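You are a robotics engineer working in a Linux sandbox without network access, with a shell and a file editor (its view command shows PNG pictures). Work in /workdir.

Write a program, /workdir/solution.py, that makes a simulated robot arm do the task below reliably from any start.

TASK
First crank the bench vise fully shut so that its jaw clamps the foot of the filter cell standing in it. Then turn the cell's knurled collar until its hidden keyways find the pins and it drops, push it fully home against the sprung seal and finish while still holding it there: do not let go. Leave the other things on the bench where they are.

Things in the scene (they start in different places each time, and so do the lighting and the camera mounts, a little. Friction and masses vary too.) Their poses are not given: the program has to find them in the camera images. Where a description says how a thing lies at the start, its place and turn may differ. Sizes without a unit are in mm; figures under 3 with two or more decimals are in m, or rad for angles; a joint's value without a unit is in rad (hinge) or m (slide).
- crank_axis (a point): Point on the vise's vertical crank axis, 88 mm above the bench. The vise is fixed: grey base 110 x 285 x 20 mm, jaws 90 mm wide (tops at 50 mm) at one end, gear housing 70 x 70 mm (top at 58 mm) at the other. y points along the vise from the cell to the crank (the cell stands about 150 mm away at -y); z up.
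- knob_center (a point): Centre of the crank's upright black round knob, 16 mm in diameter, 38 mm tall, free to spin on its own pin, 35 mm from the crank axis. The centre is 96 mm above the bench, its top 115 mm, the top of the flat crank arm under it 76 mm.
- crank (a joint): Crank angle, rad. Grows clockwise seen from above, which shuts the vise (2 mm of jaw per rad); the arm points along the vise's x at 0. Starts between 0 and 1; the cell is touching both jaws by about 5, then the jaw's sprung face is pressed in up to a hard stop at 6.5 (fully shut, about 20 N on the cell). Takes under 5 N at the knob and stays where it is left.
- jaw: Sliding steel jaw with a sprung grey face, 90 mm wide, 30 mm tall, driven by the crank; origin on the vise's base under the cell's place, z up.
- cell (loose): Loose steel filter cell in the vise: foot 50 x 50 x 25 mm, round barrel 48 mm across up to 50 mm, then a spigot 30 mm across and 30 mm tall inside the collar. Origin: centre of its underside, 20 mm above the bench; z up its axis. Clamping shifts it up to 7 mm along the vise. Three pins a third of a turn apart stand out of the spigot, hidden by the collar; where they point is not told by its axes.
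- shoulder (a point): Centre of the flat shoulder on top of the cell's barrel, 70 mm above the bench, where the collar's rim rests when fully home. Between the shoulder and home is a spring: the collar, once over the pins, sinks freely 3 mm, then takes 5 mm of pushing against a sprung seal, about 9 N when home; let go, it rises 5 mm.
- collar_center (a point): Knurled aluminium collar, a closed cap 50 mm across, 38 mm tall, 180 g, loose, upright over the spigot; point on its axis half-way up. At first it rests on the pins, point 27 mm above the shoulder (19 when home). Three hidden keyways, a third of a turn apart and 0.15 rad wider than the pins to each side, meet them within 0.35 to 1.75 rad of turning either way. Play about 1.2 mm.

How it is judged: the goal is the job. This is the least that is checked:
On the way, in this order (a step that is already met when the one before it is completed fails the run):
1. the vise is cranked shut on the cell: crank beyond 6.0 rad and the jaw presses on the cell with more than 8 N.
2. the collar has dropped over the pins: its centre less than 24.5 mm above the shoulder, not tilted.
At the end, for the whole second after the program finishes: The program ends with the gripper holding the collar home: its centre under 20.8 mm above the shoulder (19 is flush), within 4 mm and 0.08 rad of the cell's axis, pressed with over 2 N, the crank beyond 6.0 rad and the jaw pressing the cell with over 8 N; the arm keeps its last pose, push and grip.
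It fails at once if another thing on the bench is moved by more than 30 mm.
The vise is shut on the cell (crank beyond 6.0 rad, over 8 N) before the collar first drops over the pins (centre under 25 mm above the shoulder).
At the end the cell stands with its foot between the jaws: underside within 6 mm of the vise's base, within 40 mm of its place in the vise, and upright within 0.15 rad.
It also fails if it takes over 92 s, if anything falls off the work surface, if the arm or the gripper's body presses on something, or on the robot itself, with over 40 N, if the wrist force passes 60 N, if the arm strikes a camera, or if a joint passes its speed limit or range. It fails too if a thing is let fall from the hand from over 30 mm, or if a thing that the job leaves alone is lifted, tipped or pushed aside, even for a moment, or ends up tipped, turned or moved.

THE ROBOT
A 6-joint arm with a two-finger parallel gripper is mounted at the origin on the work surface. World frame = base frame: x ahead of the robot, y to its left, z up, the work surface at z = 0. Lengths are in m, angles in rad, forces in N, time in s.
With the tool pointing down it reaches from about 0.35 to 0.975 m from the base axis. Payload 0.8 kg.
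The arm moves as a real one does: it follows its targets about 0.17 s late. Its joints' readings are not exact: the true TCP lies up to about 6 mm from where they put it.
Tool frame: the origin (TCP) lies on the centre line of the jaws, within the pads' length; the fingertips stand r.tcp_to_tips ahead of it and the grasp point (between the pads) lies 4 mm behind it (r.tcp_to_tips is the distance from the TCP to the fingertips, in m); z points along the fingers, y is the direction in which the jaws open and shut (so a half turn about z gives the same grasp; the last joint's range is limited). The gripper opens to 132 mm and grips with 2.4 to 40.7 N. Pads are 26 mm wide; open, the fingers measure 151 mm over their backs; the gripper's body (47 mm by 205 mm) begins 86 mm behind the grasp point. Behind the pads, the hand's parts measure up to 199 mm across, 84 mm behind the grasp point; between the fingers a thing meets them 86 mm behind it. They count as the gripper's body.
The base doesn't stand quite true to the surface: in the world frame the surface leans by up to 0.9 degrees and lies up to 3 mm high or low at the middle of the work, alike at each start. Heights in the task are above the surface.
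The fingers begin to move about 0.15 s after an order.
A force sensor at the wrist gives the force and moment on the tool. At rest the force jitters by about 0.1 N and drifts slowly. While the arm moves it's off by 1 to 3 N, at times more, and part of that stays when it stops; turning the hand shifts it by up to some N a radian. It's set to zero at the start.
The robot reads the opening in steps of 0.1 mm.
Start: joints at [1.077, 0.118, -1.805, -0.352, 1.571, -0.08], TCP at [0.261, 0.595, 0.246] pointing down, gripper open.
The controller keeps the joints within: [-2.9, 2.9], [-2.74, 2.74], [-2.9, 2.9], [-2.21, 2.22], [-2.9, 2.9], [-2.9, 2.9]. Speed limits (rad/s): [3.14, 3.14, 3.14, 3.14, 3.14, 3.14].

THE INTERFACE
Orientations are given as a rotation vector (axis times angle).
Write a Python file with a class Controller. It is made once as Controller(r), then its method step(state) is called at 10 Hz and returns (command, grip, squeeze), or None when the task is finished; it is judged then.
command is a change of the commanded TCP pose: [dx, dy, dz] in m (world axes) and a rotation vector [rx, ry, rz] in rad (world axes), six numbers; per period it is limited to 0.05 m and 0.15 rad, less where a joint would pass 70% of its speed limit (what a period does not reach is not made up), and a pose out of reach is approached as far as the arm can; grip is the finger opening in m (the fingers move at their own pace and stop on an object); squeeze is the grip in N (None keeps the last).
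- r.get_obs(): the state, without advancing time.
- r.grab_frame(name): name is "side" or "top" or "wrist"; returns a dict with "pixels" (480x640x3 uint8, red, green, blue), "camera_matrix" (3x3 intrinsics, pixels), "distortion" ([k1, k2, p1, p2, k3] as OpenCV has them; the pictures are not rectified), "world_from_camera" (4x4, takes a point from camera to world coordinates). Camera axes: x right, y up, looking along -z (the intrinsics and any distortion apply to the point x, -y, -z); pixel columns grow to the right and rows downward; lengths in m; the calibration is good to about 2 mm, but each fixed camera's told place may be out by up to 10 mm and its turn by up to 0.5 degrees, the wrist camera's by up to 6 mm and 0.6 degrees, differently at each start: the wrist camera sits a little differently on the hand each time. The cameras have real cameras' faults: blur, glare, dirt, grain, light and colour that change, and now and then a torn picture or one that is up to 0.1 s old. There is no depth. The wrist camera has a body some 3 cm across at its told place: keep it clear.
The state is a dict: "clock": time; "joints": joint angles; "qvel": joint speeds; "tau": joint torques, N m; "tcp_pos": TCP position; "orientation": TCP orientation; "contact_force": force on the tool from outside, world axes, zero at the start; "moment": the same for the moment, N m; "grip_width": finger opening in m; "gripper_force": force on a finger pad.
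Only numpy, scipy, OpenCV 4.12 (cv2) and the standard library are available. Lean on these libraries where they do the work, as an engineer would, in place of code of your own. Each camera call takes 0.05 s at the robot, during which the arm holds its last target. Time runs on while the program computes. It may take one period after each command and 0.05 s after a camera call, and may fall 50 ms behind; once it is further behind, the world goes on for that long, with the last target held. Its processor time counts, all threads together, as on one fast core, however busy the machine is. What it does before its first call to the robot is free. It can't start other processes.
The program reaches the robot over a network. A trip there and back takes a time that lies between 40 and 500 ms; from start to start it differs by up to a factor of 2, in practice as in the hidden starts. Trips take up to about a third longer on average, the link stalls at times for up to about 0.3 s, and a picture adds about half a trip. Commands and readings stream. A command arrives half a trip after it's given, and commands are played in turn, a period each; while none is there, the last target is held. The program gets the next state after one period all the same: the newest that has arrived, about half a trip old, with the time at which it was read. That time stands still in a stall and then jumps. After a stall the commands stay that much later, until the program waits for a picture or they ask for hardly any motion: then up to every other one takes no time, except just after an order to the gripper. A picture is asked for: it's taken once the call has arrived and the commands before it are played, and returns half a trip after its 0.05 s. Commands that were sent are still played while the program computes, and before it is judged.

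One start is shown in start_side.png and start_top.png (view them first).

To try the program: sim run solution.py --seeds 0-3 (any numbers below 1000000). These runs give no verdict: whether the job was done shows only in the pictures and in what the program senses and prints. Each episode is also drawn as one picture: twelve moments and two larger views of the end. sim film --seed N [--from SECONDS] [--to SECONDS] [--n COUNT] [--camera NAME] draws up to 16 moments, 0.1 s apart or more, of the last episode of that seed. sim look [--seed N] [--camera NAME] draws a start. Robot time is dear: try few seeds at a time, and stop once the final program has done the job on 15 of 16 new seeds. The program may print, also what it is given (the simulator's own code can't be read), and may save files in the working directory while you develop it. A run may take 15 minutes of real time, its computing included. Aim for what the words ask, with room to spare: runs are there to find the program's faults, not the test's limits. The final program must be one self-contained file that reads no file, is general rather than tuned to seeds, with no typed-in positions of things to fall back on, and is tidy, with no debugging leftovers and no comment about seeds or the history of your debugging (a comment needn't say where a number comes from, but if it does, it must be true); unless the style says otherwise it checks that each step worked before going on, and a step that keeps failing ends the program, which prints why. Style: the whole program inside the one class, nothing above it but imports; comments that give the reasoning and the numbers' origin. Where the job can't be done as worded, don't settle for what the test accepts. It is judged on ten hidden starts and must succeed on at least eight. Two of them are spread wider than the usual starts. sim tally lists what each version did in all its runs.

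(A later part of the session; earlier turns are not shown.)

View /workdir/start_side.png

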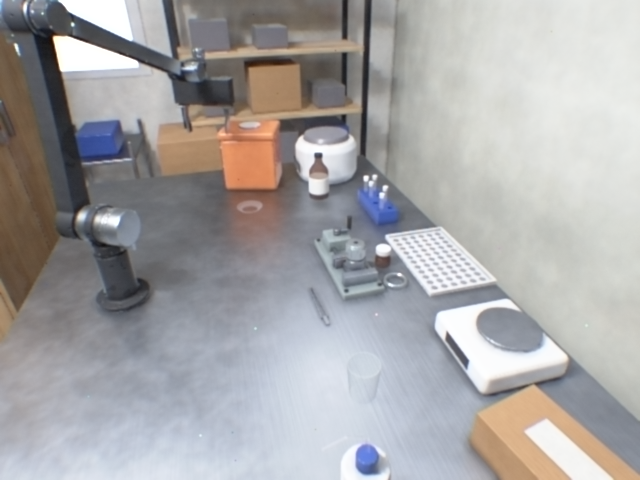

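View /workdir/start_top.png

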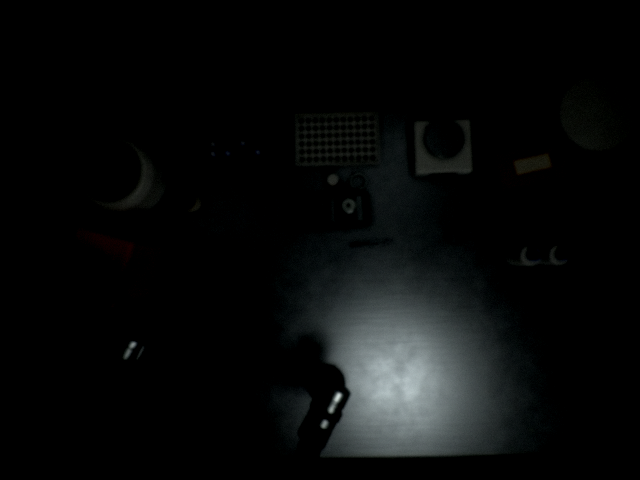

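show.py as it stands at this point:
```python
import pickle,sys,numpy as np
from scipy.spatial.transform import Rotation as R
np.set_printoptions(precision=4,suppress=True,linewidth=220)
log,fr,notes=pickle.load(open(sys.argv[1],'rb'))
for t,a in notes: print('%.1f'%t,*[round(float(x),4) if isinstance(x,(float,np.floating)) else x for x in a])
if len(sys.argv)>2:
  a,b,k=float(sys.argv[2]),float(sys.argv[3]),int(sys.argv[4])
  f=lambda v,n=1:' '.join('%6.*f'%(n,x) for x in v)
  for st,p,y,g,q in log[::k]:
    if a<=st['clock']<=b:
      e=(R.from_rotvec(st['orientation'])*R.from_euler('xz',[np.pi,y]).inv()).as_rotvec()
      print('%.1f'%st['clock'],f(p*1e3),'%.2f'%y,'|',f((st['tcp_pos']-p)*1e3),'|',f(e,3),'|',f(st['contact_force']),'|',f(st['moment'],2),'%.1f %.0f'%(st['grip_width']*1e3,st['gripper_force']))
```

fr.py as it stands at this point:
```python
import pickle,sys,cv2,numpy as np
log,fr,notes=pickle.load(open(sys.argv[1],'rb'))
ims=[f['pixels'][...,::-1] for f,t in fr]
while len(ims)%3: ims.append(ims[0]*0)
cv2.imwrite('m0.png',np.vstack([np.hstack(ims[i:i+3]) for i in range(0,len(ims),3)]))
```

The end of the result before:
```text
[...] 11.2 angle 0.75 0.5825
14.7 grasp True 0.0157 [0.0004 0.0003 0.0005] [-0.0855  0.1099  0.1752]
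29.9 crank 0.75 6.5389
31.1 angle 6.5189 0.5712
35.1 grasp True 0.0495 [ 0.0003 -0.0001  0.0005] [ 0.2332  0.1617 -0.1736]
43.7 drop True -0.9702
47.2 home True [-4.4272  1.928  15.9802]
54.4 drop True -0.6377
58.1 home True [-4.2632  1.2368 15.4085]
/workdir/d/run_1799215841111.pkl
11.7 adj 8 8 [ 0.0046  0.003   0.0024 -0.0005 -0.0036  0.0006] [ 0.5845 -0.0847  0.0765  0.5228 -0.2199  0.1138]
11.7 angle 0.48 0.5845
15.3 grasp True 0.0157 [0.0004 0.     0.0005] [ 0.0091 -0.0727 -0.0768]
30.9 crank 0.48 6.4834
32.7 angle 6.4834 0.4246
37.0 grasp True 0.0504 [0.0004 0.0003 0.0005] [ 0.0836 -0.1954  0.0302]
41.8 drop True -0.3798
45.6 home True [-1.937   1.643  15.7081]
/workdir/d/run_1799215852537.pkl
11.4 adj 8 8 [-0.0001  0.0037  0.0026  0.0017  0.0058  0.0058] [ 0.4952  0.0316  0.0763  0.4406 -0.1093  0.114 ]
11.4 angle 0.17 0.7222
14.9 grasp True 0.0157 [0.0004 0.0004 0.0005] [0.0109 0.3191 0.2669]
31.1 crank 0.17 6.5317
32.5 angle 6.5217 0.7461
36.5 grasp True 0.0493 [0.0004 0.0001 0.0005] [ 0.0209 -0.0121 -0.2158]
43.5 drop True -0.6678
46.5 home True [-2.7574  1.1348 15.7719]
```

```bash
cd /workdir; python3 show.py d/run_1799215809934.pkl 35 60 2 | grep '|'; echo; python3 show.py d/run_1799215852537.pkl 36 60 2 | grep '|'
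```

```bash
cd /workdir; python3 show.py d/run_1799215788674.pkl 15 33 2 | grep '|';python3 show.py d/run_1799215802733.pkl | head -8; python3 fr.py d/run_1799215802733.pkl
```

View /workdir/m0.png

```text
35.1  473.8 -186.0   98.6 0.73 |    0.4   -0.2    0.7 | -0.000 -0.000 -0.000 |   -0.2   -0.8   -0.7 |  -0.05   0.00   0.02 49.5 10
35.3  473.5 -185.9   98.2 0.73 |    0.7   -0.3    1.2 | -0.000 -0.000 -0.000 |   -0.1   -0.8   -0.7 |  -0.04  -0.00   0.01 49.5 10
35.5  473.3 -185.8   97.7 0.73 |    0.9   -0.4    1.6 | -0.001 -0.001 -0.000 |   -0.4   -0.7   -0.3 |  -0.03   0.03   0.01 49.5 10
35.7  473.0 -185.7   97.2 0.73 |    1.3   -0.5    2.0 | -0.001 -0.002 -0.000 |   -0.9   -0.4    1.4 |   0.03   0.16   0.02 49.5 10
36.0  472.7 -185.5   96.9 0.73 |    1.7   -0.7    2.2 | -0.001 -0.003 -0.000 |   -1.4   -0.3    2.7 |   0.06   0.20   0.01 49.5 10
36.1  472.4 -185.4   96.6 0.73 |    2.0   -0.9    2.4 | -0.002 -0.004 -0.000 |   -1.2   -0.3    3.8 |   0.06   0.21   0.01 49.5 10
36.3  472.1 -185.3   96.4 0.73 |    2.2   -1.0    2.6 | -0.002 -0.004 -0.000 |   -1.0   -0.4    5.0 |   0.03   0.16   0.01 49.5 10
36.5  471.9 -185.1   96.2 0.73 |    2.5   -1.1    2.8 | -0.002 -0.005 -0.000 |   -1.0   -0.6    5.4 |   0.03   0.14   0.01 49.5 10
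36.7  471.6 -185.0   95.9 0.73 |    2.8   -1.2    3.0 | -0.003 -0.006 -0.000 |   -1.0   -0.5    5.9 |   0.04   0.17   0.01 49.5 10
36.9  471.3 -184.9   95.7 0.73 |    3.1   -1.3    3.2 | -0.003 -0.006 -0.000 |   -1.1   -0.2    6.5 |   0.06   0.19   0.01 49.5 10
37.1  471.1 -184.8   95.7 0.73 |    3.3   -1.4    3.2 | -0.004 -0.007 -0.000 |   -1.3   -0.2    7.0 |   0.07   0.21   0.01 49.5 10
37.3  471.1 -184.8   95.8 0.73 |    3.3   -1.5    3.0 | -0.004 -0.007 -0.000 |   -1.4   -0.3    7.4 |   0.07   0.24   0.01 49.5 10
37.5  471.0 -184.7   96.0 0.73 |    3.4   -1.5    2.8 | -0.004 -0.008 -0.000 |   -1.3   -0.2    7.5 |   0.08   0.23   0.01 49.5 10
37.7  470.9 -184.7   96.3 0.71 |    3.4   -1.6    2.6 | -0.004 -0.008  0.020 |   -1.3   -0.2    7.5 |   0.08   0.22   0.01 49.5 10
37.9  470.9 -184.6   96.5 0.67 |    3.5   -1.6    2.4 | -0.004 -0.007  0.059 |   -1.3   -0.2    7.6 |   0.07   0.24   0.03 49.5 10
38.1  470.9 -184.6   96.6 0.63 |    3.5   -1.9    2.3 | -0.005 -0.007  0.072 |   -0.9   -0.4    6.7 |   0.01   0.13   0.03 49.5 10
38.3  470.8 -184.6   96.8 0.59 |    3.4   -2.2    2.1 | -0.006 -0.007  0.074 |   -0.6   -0.4    7.3 |   0.01   0.10   0.04 49.5 10
38.5  470.8 -184.5   96.9 0.55 |    3.3   -2.3    2.0 | -0.007 -0.006  0.074 |   -0.8   -1.0    6.7 |   0.02   0.10   0.04 49.5 10
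38.7  470.8 -184.5   97.1 0.51 |    3.2   -2.4    1.8 | -0.007 -0.006  0.074 |   -0.9   -1.2    7.1 |   0.02   0.11   0.04 49.5 10
38.9  470.7 -184.6   97.3 0.47 |    3.2   -2.6    1.6 | -0.008 -0.005  0.074 |   -1.4   -1.1    7.6 |   0.02   0.14   0.04 49.5 10
39.1  470.7 -184.5   97.6 0.43 |    3.1   -2.6    1.3 | -0.008 -0.005  0.074 |   -0.6   -0.7    7.7 |   0.04   0.14   0.04 49.5 10
39.3  470.7 -184.5   97.8 0.39 |    3.1   -2.6    1.0 | -0.008 -0.004  0.074 |   -1.2   -0.9    8.0 |   0.05   0.16   0.05 49.5 10
39.5  470.6 -184.5   97.9 0.35 |    2.9   -2.4    0.9 | -0.007 -0.004  0.072 |   -1.3   -0.5    6.5 |  -0.00   0.10   0.04 49.5 10
39.7  470.6 -184.5   98.1 0.31 |    2.8   -2.2    0.8 | -0.006 -0.004  0.074 |   -1.1   -0.6    6.4 |   0.00   0.08   0.04 49.5 10
40.0  470.5 -184.5   98.2 0.27 |    2.8   -2.0    0.6 | -0.005 -0.003  0.072 |   -1.3   -0.7    6.7 |   0.01   0.09   0.03 49.5 10
40.1  470.5 -184.5   98.3 0.23 |    2.7   -1.8    0.5 | -0.005 -0.003  0.074 |   -1.5   -0.9    7.0 |   0.02   0.12   0.05 49.5 10
40.3  470.4 -184.5   98.4 0.19 |    2.7   -1.7    0.4 | -0.004 -0.003  0.076 |   -1.5   -1.0    6.4 |   0.01   0.10   0.05 49.5 10
40.5  470.3 -184.5   98.5 0.15 |    2.7   -1.6    0.4 | -0.004 -0.003  0.074 |   -1.0   -0.5    5.6 |  -0.01   0.08   0.04 49.5 10
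40.7  470.3 -184.5   98.5 0.11 |    2.7   -1.5    0.4 | -0.004 -0.003  0.076 |   -1.0   -0.9    5.5 |  -0.01   0.05   0.04 49.5 10
40.9  470.3 -184.5   98.5 0.07 |    2.7   -1.4    0.4 | -0.003 -0.003  0.074 |   -1.0   -0.9    5.6 |  -0.02   0.06   0.05 49.5 10
41.1  470.2 -184.5   98.6 0.03 |    2.8   -1.2    0.3 | -0.003 -0.003  0.074 |   -1.0   -1.1    6.3 |  -0.00   0.06   0.04 49.5 10
41.3  470.2 -184.5   98.6 -0.01 |    2.9   -1.1    0.3 | -0.002 -0.004  0.075 |   -1.0   -1.0    5.2 |  -0.01   0.04   0.04 49.5 10
41.5  470.1 -184.5   98.6 -0.05 |    2.9   -1.0    0.3 | -0.002 -0.004  0.076 |   -1.0   -0.7    5.7 |  -0.03   0.04   0.04 49.5 10
41.7  470.1 -184.5   98.6 -0.09 |    2.9   -0.9    0.3 | -0.001 -0.004  0.086 |   -0.9   -1.2    5.2 |  -0.01   0.04   0.03 49.5 10
41.9  470.1 -184.5   98.6 -0.13 |    3.0   -0.7    0.2 | -0.001 -0.004  0.076 |   -1.6   -1.0    5.4 |  -0.00   0.05   0.05 49.5 10
42.1  470.0 -184.5   98.6 -0.17 |    2.9   -0.6    0.1 | -0.000 -0.004  0.076 |   -1.6   -0.7    5.8 |  -0.01   0.03   0.04 49.5 10
42.3  470.0 -184.5   98.6 -0.21 |    2.9   -0.5    0.0 |  0.000 -0.004  0.076 |   -1.0   -1.4    4.4 |  -0.06  -0.10   0.04 49.5 10
42.5  470.1 -184.6   98.3 -0.23 |    2.2   -0.1    0.1 |  0.001 -0.003  0.055 |    3.1   -2.6    0.9 |  -0.39  -0.81   0.01 49.5 10
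42.7  470.3 -184.7   97.7 -0.23 |    0.8    0.5    0.2 |  0.002 -0.001  0.016 |    3.7   -3.6   -0.4 |  -0.46  -0.97   0.01 49.5 10
42.9  470.6 -184.8   97.1 -0.23 |    0.2    0.7    0.5 |  0.002  0.000  0.002 |    3.9   -3.1   -0.7 |  -0.47  -0.97   0.02 49.5 10
43.1  470.9 -185.0   96.5 -0.23 |   -0.0    0.9    1.1 |  0.002  0.000  0.000 |    3.9   -3.1   -0.7 |  -0.48  -0.97   0.03 49.5 10
43.3  471.1 -185.1   95.9 -0.23 |   -0.2    1.0    1.7 |  0.002 -0.000  0.000 |    3.3   -2.8   -0.5 |  -0.41  -0.84   0.02 49.5 10
43.5  471.2 -185.2   95.4 -0.23 |   -0.4    1.0    2.1 |  0.001 -0.001 -0.001 |    1.8   -2.2   -0.5 |  -0.31  -0.66   0.01 49.5 10
43.7  471.2 -185.1   94.9 -0.24 |    0.1    0.8    2.0 | -0.000 -0.000  0.004 |    0.3   -1.3    3.2 |  -0.09  -0.25  -0.02 49.5 10
43.9  470.9 -185.0   94.4 -0.24 |    0.6    0.5    1.8 | -0.001  0.000  0.003 |   -1.3   -0.7    5.1 |   0.02   0.03  -0.06 49.2 30
44.1  470.6 -184.9   93.8 -0.24 |    1.0    0.2    2.0 | -0.002  0.000 -0.004 |   -1.7   -0.6    5.3 |   0.02   0.11  -0.12 49.2 30
44.3  470.2 -184.8   93.3 -0.24 |    1.3   -0.0    2.4 | -0.002  0.000 -0.005 |   -2.0   -0.3    5.5 |   0.07   0.19  -0.16 49.2 30
44.5  469.9 -184.7   92.7 -0.24 |    1.7   -0.2    2.8 | -0.003  0.000 -0.005 |   -2.1   -0.4    5.6 |   0.08   0.23  -0.15 49.2 30
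44.7  469.6 -184.5   92.0 -0.24 |    2.0   -0.4    3.3 | -0.003 -0.001 -0.006 |   -2.1   -0.4    5.7 |   0.06   0.19  -0.17 49.2 30
44.9  469.2 -184.4   91.3 -0.24 |    2.3   -0.5    3.7 | -0.004 -0.002 -0.006 |   -1.6   -0.5    6.4 |   0.05   0.17  -0.19 49.2 30
45.1  468.9 -184.3   90.6 -0.24 |    2.6   -0.7    4.1 | -0.004 -0.003 -0.007 |   -1.4   -0.6    6.1 |   0.05   0.11  -0.20 49.2 30
45.3  468.6 -184.2   89.8 -0.24 |    3.0   -0.9    4.6 | -0.004 -0.004 -0.007 |   -1.3   -0.7    6.3 |   0.02   0.08  -0.20 49.2 30
45.5  468.3 -184.1   89.0 -0.24 |    3.3   -1.0    5.0 | -0.005 -0.005 -0.008 |   -1.6   -0.4    7.2 |   0.09   0.17  -0.22 49.2 30
45.7  467.9 -183.9   88.3 -0.24 |    3.7   -1.2    5.5 | -0.005 -0.006 -0.008 |   -2.5   -0.1    8.9 |   0.19   0.37  -0.21 49.2 30
45.9  467.5 -183.7   87.8 -0.24 |    4.2   -1.4    6.0 | -0.006 -0.008 -0.008 |   -3.7    0.5   10.7 |   0.32   0.62  -0.22 49.2 30
46.1  467.0 -183.5   87.3 -0.24 |    4.7   -1.6    6.4 | -0.006 -0.009 -0.008 |   -4.1    0.8   11.8 |   0.38   0.73  -0.23 49.2 30
46.3  466.5 -183.3   86.8 -0.24 |    5.2   -1.8    6.9 | -0.007 -0.010 -0.008 |   -4.6    0.9   12.7 |   0.42   0.80  -0.23 49.2 30
46.5  466.0 -183.1   86.4 -0.24 |    5.8   -2.0    7.3 | -0.008 -0.011 -0.008 |   -4.8    1.1   13.8 |   0.45   0.87  -0.22 49.2 30
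46.7  465.6 -182.9   86.2 -0.24 |    6.2   -2.2    7.5 | -0.008 -0.013 -0.008 |   -4.6    1.3   13.9 |   0.43   0.82  -0.22 49.2 30
46.9  465.4 -182.8   86.2 -0.24 |    6.5   -2.4    7.4 | -0.009 -0.014 -0.008 |   -4.8    0.9   14.8 |   0.46   0.88  -0.22 49.2 30
47.1  465.1 -182.7   86.3 -0.24 |    6.7   -2.5    7.3 | -0.009 -0.014 -0.008 |   -4.9    1.1   15.3 |   0.45   0.87  -0.22 49.2 30
47.4  465.1 -182.7   86.8 -0.24 |    6.8   -2.5    6.8 | -0.009 -0.015 -0.008 |   -4.8    1.0   15.5 |   0.44   0.86  -0.23 49.2 30
47.5  465.4 -182.8   86.6 -0.24 |    6.5   -2.4    6.5 | -0.008 -0.017 -0.006 |    1.1   -1.7    7.8 |  -0.13  -0.40  -0.14 49.5 10
47.8  465.8 -183.0   86.5 -0.24 |    6.2   -2.3    6.7 | -0.008 -0.017 -0.007 |    1.1   -1.6    7.8 |  -0.15  -0.40  -0.14 49.5 10
47.9  466.1 -183.1   86.4 -0.24 |    5.8   -2.2    6.7 | -0.008 -0.017 -0.007 |    1.1   -1.5    7.8 |  -0.15  -0.42  -0.13 49.5 10
48.1  466.4 -183.2   86.4 -0.24 |    5.5   -2.0    6.7 | -0.008 -0.017 -0.007 |    1.1   -1.5    7.8 |  -0.13  -0.41  -0.14 49.5 10
48.3  466.8 -183.4   86.5 -0.24 |    5.2   -1.9    6.7 | -0.008 -0.017 -0.007 |    1.1   -1.5    7.9 |  -0.12  -0.39  -0.12 49.5 10
48.5  467.0 -183.5   86.8 -0.24 |    5.0   -1.8    6.3 | -0.008 -0.017 -0.007 |    0.0   -1.0    9.6 |  -0.02  -0.19  -0.14 49.5 10
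48.8  467.3 -183.6   87.2 -0.24 |    4.8   -1.8    5.8 | -0.008 -0.017 -0.007 |   -0.3   -1.0    9.8 |  -0.01  -0.16  -0.14 49.5 10
48.9  467.5 -183.7   87.6 -0.24 |    4.6   -1.7    5.3 | -0.008 -0.017 -0.007 |   -0.3   -0.9    9.9 |  -0.00  -0.15  -0.14 49.5 10
49.1  467.8 -183.8   88.1 -0.24 |    4.3   -1.6    4.8 | -0.008 -0.017 -0.007 |   -0.3   -1.0    9.9 |   0.01  -0.15  -0.14 49.5 10
49.4  468.0 -183.9   88.7 -0.24 |    4.1   -1.5    4.2 | -0.008 -0.017 -0.007 |   -0.3   -1.0   10.0 |   0.01  -0.17  -0.14 49.5 10
49.5  468.3 -184.0   89.3 -0.24 |    3.8   -1.4    3.6 | -0.008 -0.017 -0.007 |   -0.3   -1.0    9.9 |  -0.00  -0.17  -0.13 49.5 10
49.8  468.5 -184.1   90.0 -0.24 |    3.6   -1.3    3.0 | -0.008 -0.016 -0.007 |   -0.1   -1.1    9.3 |  -0.02  -0.21  -0.14 49.5 10
49.9  468.8 -184.2   90.6 -0.24 |    3.3   -1.2    2.4 | -0.007 -0.015 -0.007 |    0.5   -1.3    8.7 |  -0.07  -0.29  -0.14 49.5 10
50.1  469.1 -184.3   91.2 -0.24 |    2.9   -1.0    1.8 | -0.006 -0.014 -0.006 |    0.9   -1.5    7.8 |  -0.13  -0.40  -0.13 49.5 10
50.4  469.2 -184.3   91.4 -0.24 |    2.8   -1.0    1.6 | -0.005 -0.012 -0.006 |    1.5   -1.7    7.0 |  -0.18  -0.50  -0.14 49.5 10
50.5  469.4 -184.4   91.5 -0.24 |    2.6   -0.9    1.5 | -0.005 -0.011 -0.006 |    1.7   -1.9    6.4 |  -0.23  -0.57  -0.13 49.5 10
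50.7  469.5 -184.5   91.6 -0.26 |    2.5   -0.8    1.5 | -0.005 -0.010  0.014 |    2.0   -2.1    6.1 |  -0.25  -0.62  -0.14 49.5 10
50.9  469.7 -184.5   91.7 -0.30 |    2.3   -0.7    1.4 | -0.005 -0.010  0.053 |    2.0   -2.1    6.0 |  -0.26  -0.64  -0.13 49.5 10
51.1  469.8 -184.6   91.7 -0.34 |    2.1   -0.7    1.4 | -0.005 -0.009  0.071 |    2.3   -2.2    5.7 |  -0.29  -0.68  -0.02 49.5 10
51.3  470.0 -184.7   91.7 -0.38 |    1.8   -0.6    1.3 | -0.004 -0.008  0.083 |    2.8   -2.5    5.2 |  -0.33  -0.74   0.03 49.5 10
51.5  470.2 -184.8   91.6 -0.42 |    1.6   -0.4    1.4 | -0.004 -0.007  0.087 |    3.0   -2.6    4.9 |  -0.33  -0.76   0.06 49.5 10
51.7  470.4 -184.9   91.6 -0.46 |    1.3   -0.3    1.4 | -0.003 -0.006  0.083 |    3.2   -2.7    5.1 |  -0.34  -0.81   0.06 49.5 10
51.9  470.6 -185.0   91.5 -0.50 |    1.1   -0.1    1.6 | -0.002 -0.005  0.080 |    3.4   -1.9    4.7 |  -0.34  -0.82   0.07 49.5 10
52.1  470.9 -185.1   91.5 -0.54 |    0.9    0.0    1.7 | -0.002 -0.005  0.076 |    3.2   -2.7    4.6 |  -0.35  -0.82   0.05 49.5 10
52.3  471.0 -185.2   91.5 -0.58 |    0.8    0.1    1.5 | -0.001 -0.004  0.076 |    2.3   -2.3    5.8 |  -0.28  -0.72   0.06 49.5 10
52.5  471.2 -185.3   91.5 -0.62 |    0.6    0.2    1.3 | -0.001 -0.003  0.076 |    2.4   -2.7    5.4 |  -0.26  -0.67   0.06 49.5 10
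52.7  471.3 -185.3   91.5 -0.66 |    0.6    0.4    1.2 | -0.001 -0.002  0.078 |    1.6   -2.3    6.0 |  -0.24  -0.62   0.12 49.5 10
52.9  471.4 -185.4   91.6 -0.70 |    0.7    0.7    1.1 | -0.001 -0.002  0.082 |    1.4   -2.3    6.0 |  -0.24  -0.64   0.21 49.5 10
53.1  471.6 -185.5   91.6 -0.74 |    0.8    1.0    1.1 | -0.003 -0.001  0.091 |    2.1   -2.7    6.0 |  -0.34  -0.68   0.38 49.5 10
53.3  471.7 -185.6   91.6 -0.78 |    0.5    1.4    1.0 | -0.007  0.003  0.097 |    1.5   -2.5    5.4 |  -0.32  -0.53   0.47 49.6 10
53.5  471.8 -185.7   91.7 -0.82 |    0.2    2.0    0.9 | -0.014  0.009  0.103 |    0.3   -2.3    6.3 |  -0.30  -0.41   0.52 49.7 10
53.7  471.7 -185.7   91.9 -0.86 |   -0.2    2.6    0.4 | -0.012  0.011  0.104 |   -0.4   -1.7    7.8 |  -0.20  -0.27   0.53 49.8 10
53.9  471.7 -185.8   92.2 -0.90 |   -0.4    2.9   -0.2 | -0.011  0.012  0.103 |   -0.4   -1.6    7.8 |  -0.16  -0.23   0.49 50.1 10
54.1  471.7 -185.8   92.4 -0.94 |   -0.5    3.4   -0.7 | -0.009  0.012  0.107 |   -1.0   -1.1    8.0 |  -0.13  -0.18   0.55 50.2 10
54.4  471.7 -185.8   92.7 -0.88 |   -0.7    3.8   -1.3 | -0.008  0.012  0.000 |   -0.9   -1.0    7.6 |  -0.12  -0.16   0.52 50.3 10
54.5  471.4 -185.7   92.5 -0.88 |   -0.5    4.2   -1.3 | -0.006  0.013 -0.034 |   -0.7   -1.3    7.3 |  -0.14  -0.20   0.47 50.3 10
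54.7  471.2 -185.7   92.1 -0.88 |   -0.3    4.0   -1.0 | -0.006  0.013 -0.001 |    0.5   -1.9    6.3 |  -0.21  -0.33   0.15 49.8 30
54.9  471.0 -185.6   91.7 -0.88 |   -0.2    3.9   -0.6 | -0.006  0.013  0.009 |    0.2   -1.9    6.2 |  -0.22  -0.34   0.09 49.8 30
55.1  470.7 -185.6   91.1 -0.88 |    0.0    3.9   -0.0 | -0.006  0.013  0.011 |    0.3   -1.9    6.2 |  -0.23  -0.35   0.08 49.8 30
55.3  470.5 -185.5   90.6 -0.88 |    0.2    3.8    0.5 | -0.006  0.013  0.011 |    0.1   -1.7    6.3 |  -0.20  -0.29   0.09 49.8 30
55.5  470.3 -185.5   89.9 -0.88 |    0.5    3.7    1.1 | -0.006  0.012  0.011 |   -0.6   -1.5    6.5 |  -0.14  -0.17   0.09 49.8 30
55.7  470.0 -185.4   89.3 -0.88 |    0.8    3.6    1.8 | -0.006  0.012  0.011 |   -1.2   -0.9    6.8 |  -0.08  -0.05   0.09 49.8 30
56.0  469.6 -185.2   88.7 -0.88 |    1.3    3.4    2.2 | -0.007  0.012  0.012 |   -3.0   -0.1    8.9 |   0.11   0.30   0.09 49.8 30
56.1  469.2 -185.1   88.3 -0.88 |    1.8    3.2    2.6 | -0.007  0.012  0.012 |   -4.0    0.3    9.8 |   0.20   0.52   0.10 49.8 30
56.3  468.7 -184.9   87.8 -0.88 |    2.3    3.0    3.0 | -0.008  0.011  0.012 |   -4.3    0.4   10.2 |   0.24   0.59   0.09 49.8 30
56.5  468.2 -184.7   87.3 -0.88 |    2.8    2.8    3.5 | -0.008  0.009  0.012 |   -4.3    0.4   10.8 |   0.25   0.59   0.11 49.8 30
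56.7  467.7 -184.6   86.8 -0.88 |    3.3    2.6    3.9 | -0.009  0.008  0.013 |   -4.4    0.4   11.4 |   0.25   0.58   0.09 49.8 30
56.9  467.2 -184.4   86.3 -0.88 |    3.8    2.4    4.4 | -0.010  0.007  0.013 |   -4.6    0.5   12.0 |   0.27   0.62   0.10 49.8 30
57.1  466.7 -184.2   85.8 -0.88 |    4.3    2.2    4.8 | -0.010  0.006  0.013 |   -4.4    0.4   12.5 |   0.26   0.59   0.09 49.8 30
57.4  466.2 -184.0   85.3 -0.88 |    4.8    2.0    5.2 | -0.010  0.004  0.012 |   -4.6    0.3   13.2 |   0.28   0.61   0.09 49.8 30
57.5  466.0 -183.9   85.2 -0.88 |    5.1    1.9    5.2 | -0.010  0.002  0.012 |   -4.6    0.5   14.0 |   0.31   0.66   0.09 49.8 30
57.6  465.9 -183.9   85.2 -0.88 |    5.2    1.9    5.3 | -0.010  0.002  0.012 |   -4.8    0.5   14.1 |   0.31   0.66   0.10 49.8 30
57.9  465.6 -183.8   85.2 -0.88 |    5.5    1.8    5.2 | -0.010  0.001  0.012 |   -4.6    0.5   14.7 |   0.28   0.63   0.09 49.8 30
58.1  465.5 -183.8   85.3 -0.88 |    5.6    1.8    5.2 | -0.010  0.000  0.012 |   -4.7    0.3   14.8 |   0.29   0.62   0.10 49.8 30

36.1  439.8 -111.0   96.0 0.85 |    0.4    0.2    0.5 |  0.000 -0.000  0.000 |   -0.5   -0.4   -0.4 |  -0.04   0.02  -0.00 72.2 0
36.3  439.8 -111.0   96.0 0.85 |    0.4    0.1    0.5 |  0.000 -0.000 -0.000 |   -0.3   -0.3   -0.5 |  -0.05   0.01   0.01 49.3 10
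36.5  439.7 -111.0   95.8 0.85 |    0.5    0.1    0.7 | -0.000 -0.000  0.000 |   -0.4   -0.3   -0.6 |  -0.05  -0.00  -0.00 49.3 10
36.7  439.4 -110.9   95.4 0.85 |    0.8    0.1    1.2 | -0.000 -0.000 -0.000 |   -0.4   -0.3   -0.5 |  -0.05   0.00  -0.01 49.3 10
36.9  439.2 -110.9   94.9 0.85 |    1.1   -0.0    1.6 | -0.000 -0.001 -0.000 |   -0.5   -0.4   -0.1 |  -0.02   0.05   0.01 49.3 10
37.0  438.9 -110.8   94.4 0.85 |    1.4   -0.1    2.0 | -0.001 -0.002  0.000 |   -1.1   -0.2    1.0 |   0.02   0.14   0.01 49.3 10
37.3  438.5 -110.7   94.1 0.85 |    1.9   -0.2    2.2 | -0.001 -0.003  0.000 |   -1.4    0.1    2.8 |   0.03   0.21   0.01 49.3 10
37.5  438.2 -110.7   93.8 0.85 |    2.2   -0.3    2.4 | -0.001 -0.004 -0.000 |   -1.6    0.1    3.9 |   0.04   0.25   0.02 49.3 10
37.7  437.9 -110.6   93.6 0.85 |    2.5   -0.4    2.6 | -0.000 -0.005 -0.001 |   -1.6    0.1    5.5 |   0.05   0.25   0.00 49.3 10
37.9  437.6 -110.5   93.4 0.85 |    2.9   -0.5    2.7 | -0.000 -0.006 -0.001 |   -1.8    0.2    6.1 |   0.08   0.29  -0.00 49.3 10
38.1  437.2 -110.4   93.2 0.85 |    3.2   -0.6    2.9 | -0.001 -0.006 -0.001 |   -1.9    0.2    6.5 |   0.07   0.32  -0.00 49.3 10
38.3  436.9 -110.3   93.0 0.85 |    3.5   -0.7    3.0 | -0.001 -0.007 -0.001 |   -1.9    0.3    6.9 |   0.08   0.33   0.01 49.3 10
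38.5  436.7 -110.2   93.0 0.85 |    3.8   -0.8    3.0 | -0.001 -0.008 -0.001 |   -2.0    0.4    7.7 |   0.09   0.35  -0.00 49.3 10
38.7  436.6 -110.2   93.3 0.85 |    3.8   -0.8    2.8 | -0.001 -0.008 -0.001 |   -2.1    0.3    8.2 |   0.10   0.36   0.01 49.3 10
38.9  436.5 -110.1   93.5 0.85 |    3.9   -0.8    2.5 | -0.001 -0.008 -0.001 |   -2.0    0.3    8.1 |   0.09   0.36  -0.01 49.3 10
39.1  436.4 -110.1   93.8 0.83 |    4.0   -0.9    2.2 | -0.001 -0.008  0.019 |   -2.0    0.3    8.2 |   0.09   0.37   0.00 49.3 10
39.3  436.3 -110.1   94.0 0.79 |    4.1   -0.9    2.0 | -0.001 -0.008  0.059 |   -1.9    0.3    8.4 |   0.09   0.37   0.02 49.3 10
39.4  436.3 -110.0   94.2 0.75 |    4.2   -1.0    1.8 | -0.002 -0.009  0.083 |   -0.9    0.2    7.2 |   0.02   0.19   0.03 49.3 10
39.7  436.3 -110.0   94.3 0.71 |    4.0   -1.2    1.7 | -0.002 -0.008  0.073 |   -0.5   -0.0    6.7 |  -0.05  -0.01   0.03 49.3 10
39.9  436.2 -110.0   94.4 0.67 |    3.8   -1.2    1.7 | -0.002 -0.007  0.072 |   -1.0   -0.7    6.1 |  -0.03   0.02   0.04 49.3 10
40.1  436.2 -110.0   94.4 0.63 |    3.7   -1.2    1.7 | -0.003 -0.007  0.070 |   -0.3    0.2    6.1 |  -0.04   0.05   0.05 49.3 10
40.3  436.2 -110.0   94.5 0.59 |    3.6   -1.3    1.6 | -0.003 -0.007  0.072 |   -0.3   -0.4    6.4 |  -0.03   0.07   0.03 49.3 10
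40.5  436.2 -110.0   94.5 0.55 |    3.5   -1.3    1.6 | -0.003 -0.006  0.073 |   -0.3   -0.2    6.0 |  -0.04   0.06   0.03 49.3 10
40.7  436.2 -110.0   94.6 0.51 |    3.5   -1.3    1.5 | -0.003 -0.006  0.072 |   -0.6   -0.2    6.2 |  -0.02   0.07   0.02 49.3 10
40.9  436.2 -110.0   94.7 0.47 |    3.5   -1.2    1.5 | -0.003 -0.006  0.071 |   -1.1   -0.4    6.8 |  -0.02   0.07   0.03 49.3 10
41.1  436.2 -110.0   94.7 0.43 |    3.5   -1.2    1.4 | -0.003 -0.006  0.071 |   -0.7   -0.2    5.9 |  -0.03   0.05   0.03 49.3 10
41.3  436.2 -110.0   94.8 0.39 |    3.4   -1.2    1.3 | -0.002 -0.006  0.070 |   -0.9   -0.1    6.6 |  -0.02   0.05   0.03 49.3 10
41.5  436.1 -110.0   94.8 0.35 |    3.4   -1.1    1.3 | -0.002 -0.006  0.070 |   -1.1   -0.0    5.8 |  -0.02   0.05   0.04 49.3 10
41.7  436.1 -110.0   94.9 0.31 |    3.3   -1.0    1.3 | -0.002 -0.006  0.071 |   -1.0   -0.2    6.1 |  -0.01   0.06   0.03 49.3 10
41.9  436.1 -110.0   94.9 0.27 |    3.3   -0.9    1.2 | -0.001 -0.005  0.071 |   -1.4   -0.3    5.7 |  -0.00   0.08   0.02 49.3 10
42.1  436.0 -110.0   94.9 0.23 |    3.1   -0.7    0.9 | -0.000 -0.005  0.070 |   -1.9    0.4    5.8 |   0.05   0.24   0.01 49.3 10
42.3  436.0 -110.0   94.7 0.19 |    2.6   -0.4    0.6 |  0.001 -0.004  0.061 |    0.6   -1.2    3.7 |  -0.15  -0.27   0.00 49.3 10
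42.5  436.3 -110.1   94.3 0.19 |    1.9   -0.0    1.3 |  0.002 -0.004  0.034 |    4.6   -2.3    0.6 |  -0.42  -1.01   0.01 49.4 10
42.7  436.6 -110.2   93.7 0.19 |    1.5    0.1    1.8 |  0.001 -0.004  0.011 |    4.6   -2.0    0.3 |  -0.44  -1.06   0.00 49.4 10
42.9  436.9 -110.4   93.2 0.19 |    1.2    0.2    2.3 |  0.001 -0.004  0.007 |    4.5   -2.3    0.4 |  -0.46  -1.06  -0.00 49.4 10
43.1  437.2 -110.5   92.7 0.19 |    0.9    0.3    2.9 |  0.001 -0.005  0.007 |    3.8   -2.0    0.2 |  -0.40  -0.92  -0.01 49.4 10
43.3  437.4 -110.5   92.1 0.19 |    0.7    0.3    3.0 |  0.001 -0.004 -0.006 |    3.3   -1.4    0.8 |  -0.35  -0.80  -0.00 49.3 10
43.5  437.4 -110.6   91.6 0.18 |    0.6    0.1    2.5 |  0.000 -0.002  0.002 |    1.5   -1.3    2.9 |  -0.19  -0.44  -0.07 49.3 10
43.7  437.2 -110.6   91.0 0.18 |    1.2   -0.2    2.5 | -0.001 -0.002 -0.000 |    0.7   -1.2    4.4 |  -0.17  -0.35  -0.12 49.2 30
43.9  437.1 -110.6   90.4 0.18 |    1.5   -0.4    2.5 | -0.001 -0.003 -0.003 |    1.5   -1.3    4.7 |  -0.23  -0.50  -0.17 49.2 30
44.1  437.0 -110.6   89.8 0.18 |    1.7   -0.4    2.6 | -0.001 -0.003 -0.003 |    2.2   -1.3    5.0 |  -0.29  -0.62  -0.19 49.2 30
44.3  436.9 -110.6   89.1 0.18 |    1.8   -0.4    2.9 | -0.001 -0.004 -0.003 |    2.2   -1.4    5.7 |  -0.28  -0.65  -0.20 49.2 30
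44.5  436.8 -110.6   88.4 0.18 |    1.9   -0.4    3.0 | -0.001 -0.004 -0.003 |    1.9   -1.4    5.9 |  -0.26  -0.59  -0.21 49.2 30
44.7  436.7 -110.5   87.7 0.18 |    2.1   -0.4    3.3 | -0.002 -0.004 -0.003 |    1.9   -1.2    6.1 |  -0.27  -0.59  -0.21 49.2 30
44.9  436.5 -110.5   87.2 0.18 |    2.3   -0.5    3.3 | -0.002 -0.005 -0.003 |    1.6   -1.1    6.6 |  -0.23  -0.48  -0.21 49.2 30
45.1  436.3 -110.5   86.5 0.18 |    2.4   -0.5    3.7 | -0.002 -0.005 -0.003 |    1.1   -0.8    7.5 |  -0.21  -0.38  -0.21 49.2 30
45.3  436.1 -110.4   85.8 0.18 |    2.7   -0.6    3.9 | -0.002 -0.006 -0.003 |   -0.1   -0.4    9.3 |  -0.09  -0.11  -0.21 49.2 30
45.5  435.8 -110.4   85.4 0.18 |    3.1   -0.7    4.2 | -0.003 -0.007 -0.003 |   -1.6    0.2   11.9 |   0.06   0.28  -0.22 49.2 30
45.7  435.4 -110.2   85.1 0.18 |    3.6   -0.8    4.5 | -0.003 -0.008 -0.003 |   -2.4    0.4   12.7 |   0.11   0.45  -0.21 49.2 30
45.9  435.0 -110.1   84.7 0.18 |    4.0   -1.0    4.8 | -0.003 -0.008 -0.003 |   -2.9    0.7   13.7 |   0.17   0.54  -0.20 49.2 30
46.1  434.6 -110.0   84.4 0.18 |    4.4   -1.1    5.1 | -0.004 -0.009 -0.003 |   -3.2    0.9   14.6 |   0.19   0.63  -0.22 49.2 30
46.3  434.2 -109.9   84.2 0.18 |    4.8   -1.2    5.4 | -0.004 -0.010 -0.003 |   -3.4    0.9   15.4 |   0.22   0.68  -0.21 49.2 30
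46.5  434.0 -109.8   84.0 0.18 |    5.1   -1.3    5.5 | -0.005 -0.011 -0.003 |   -3.2    0.9   15.4 |   0.20   0.67  -0.22 49.2 30
```

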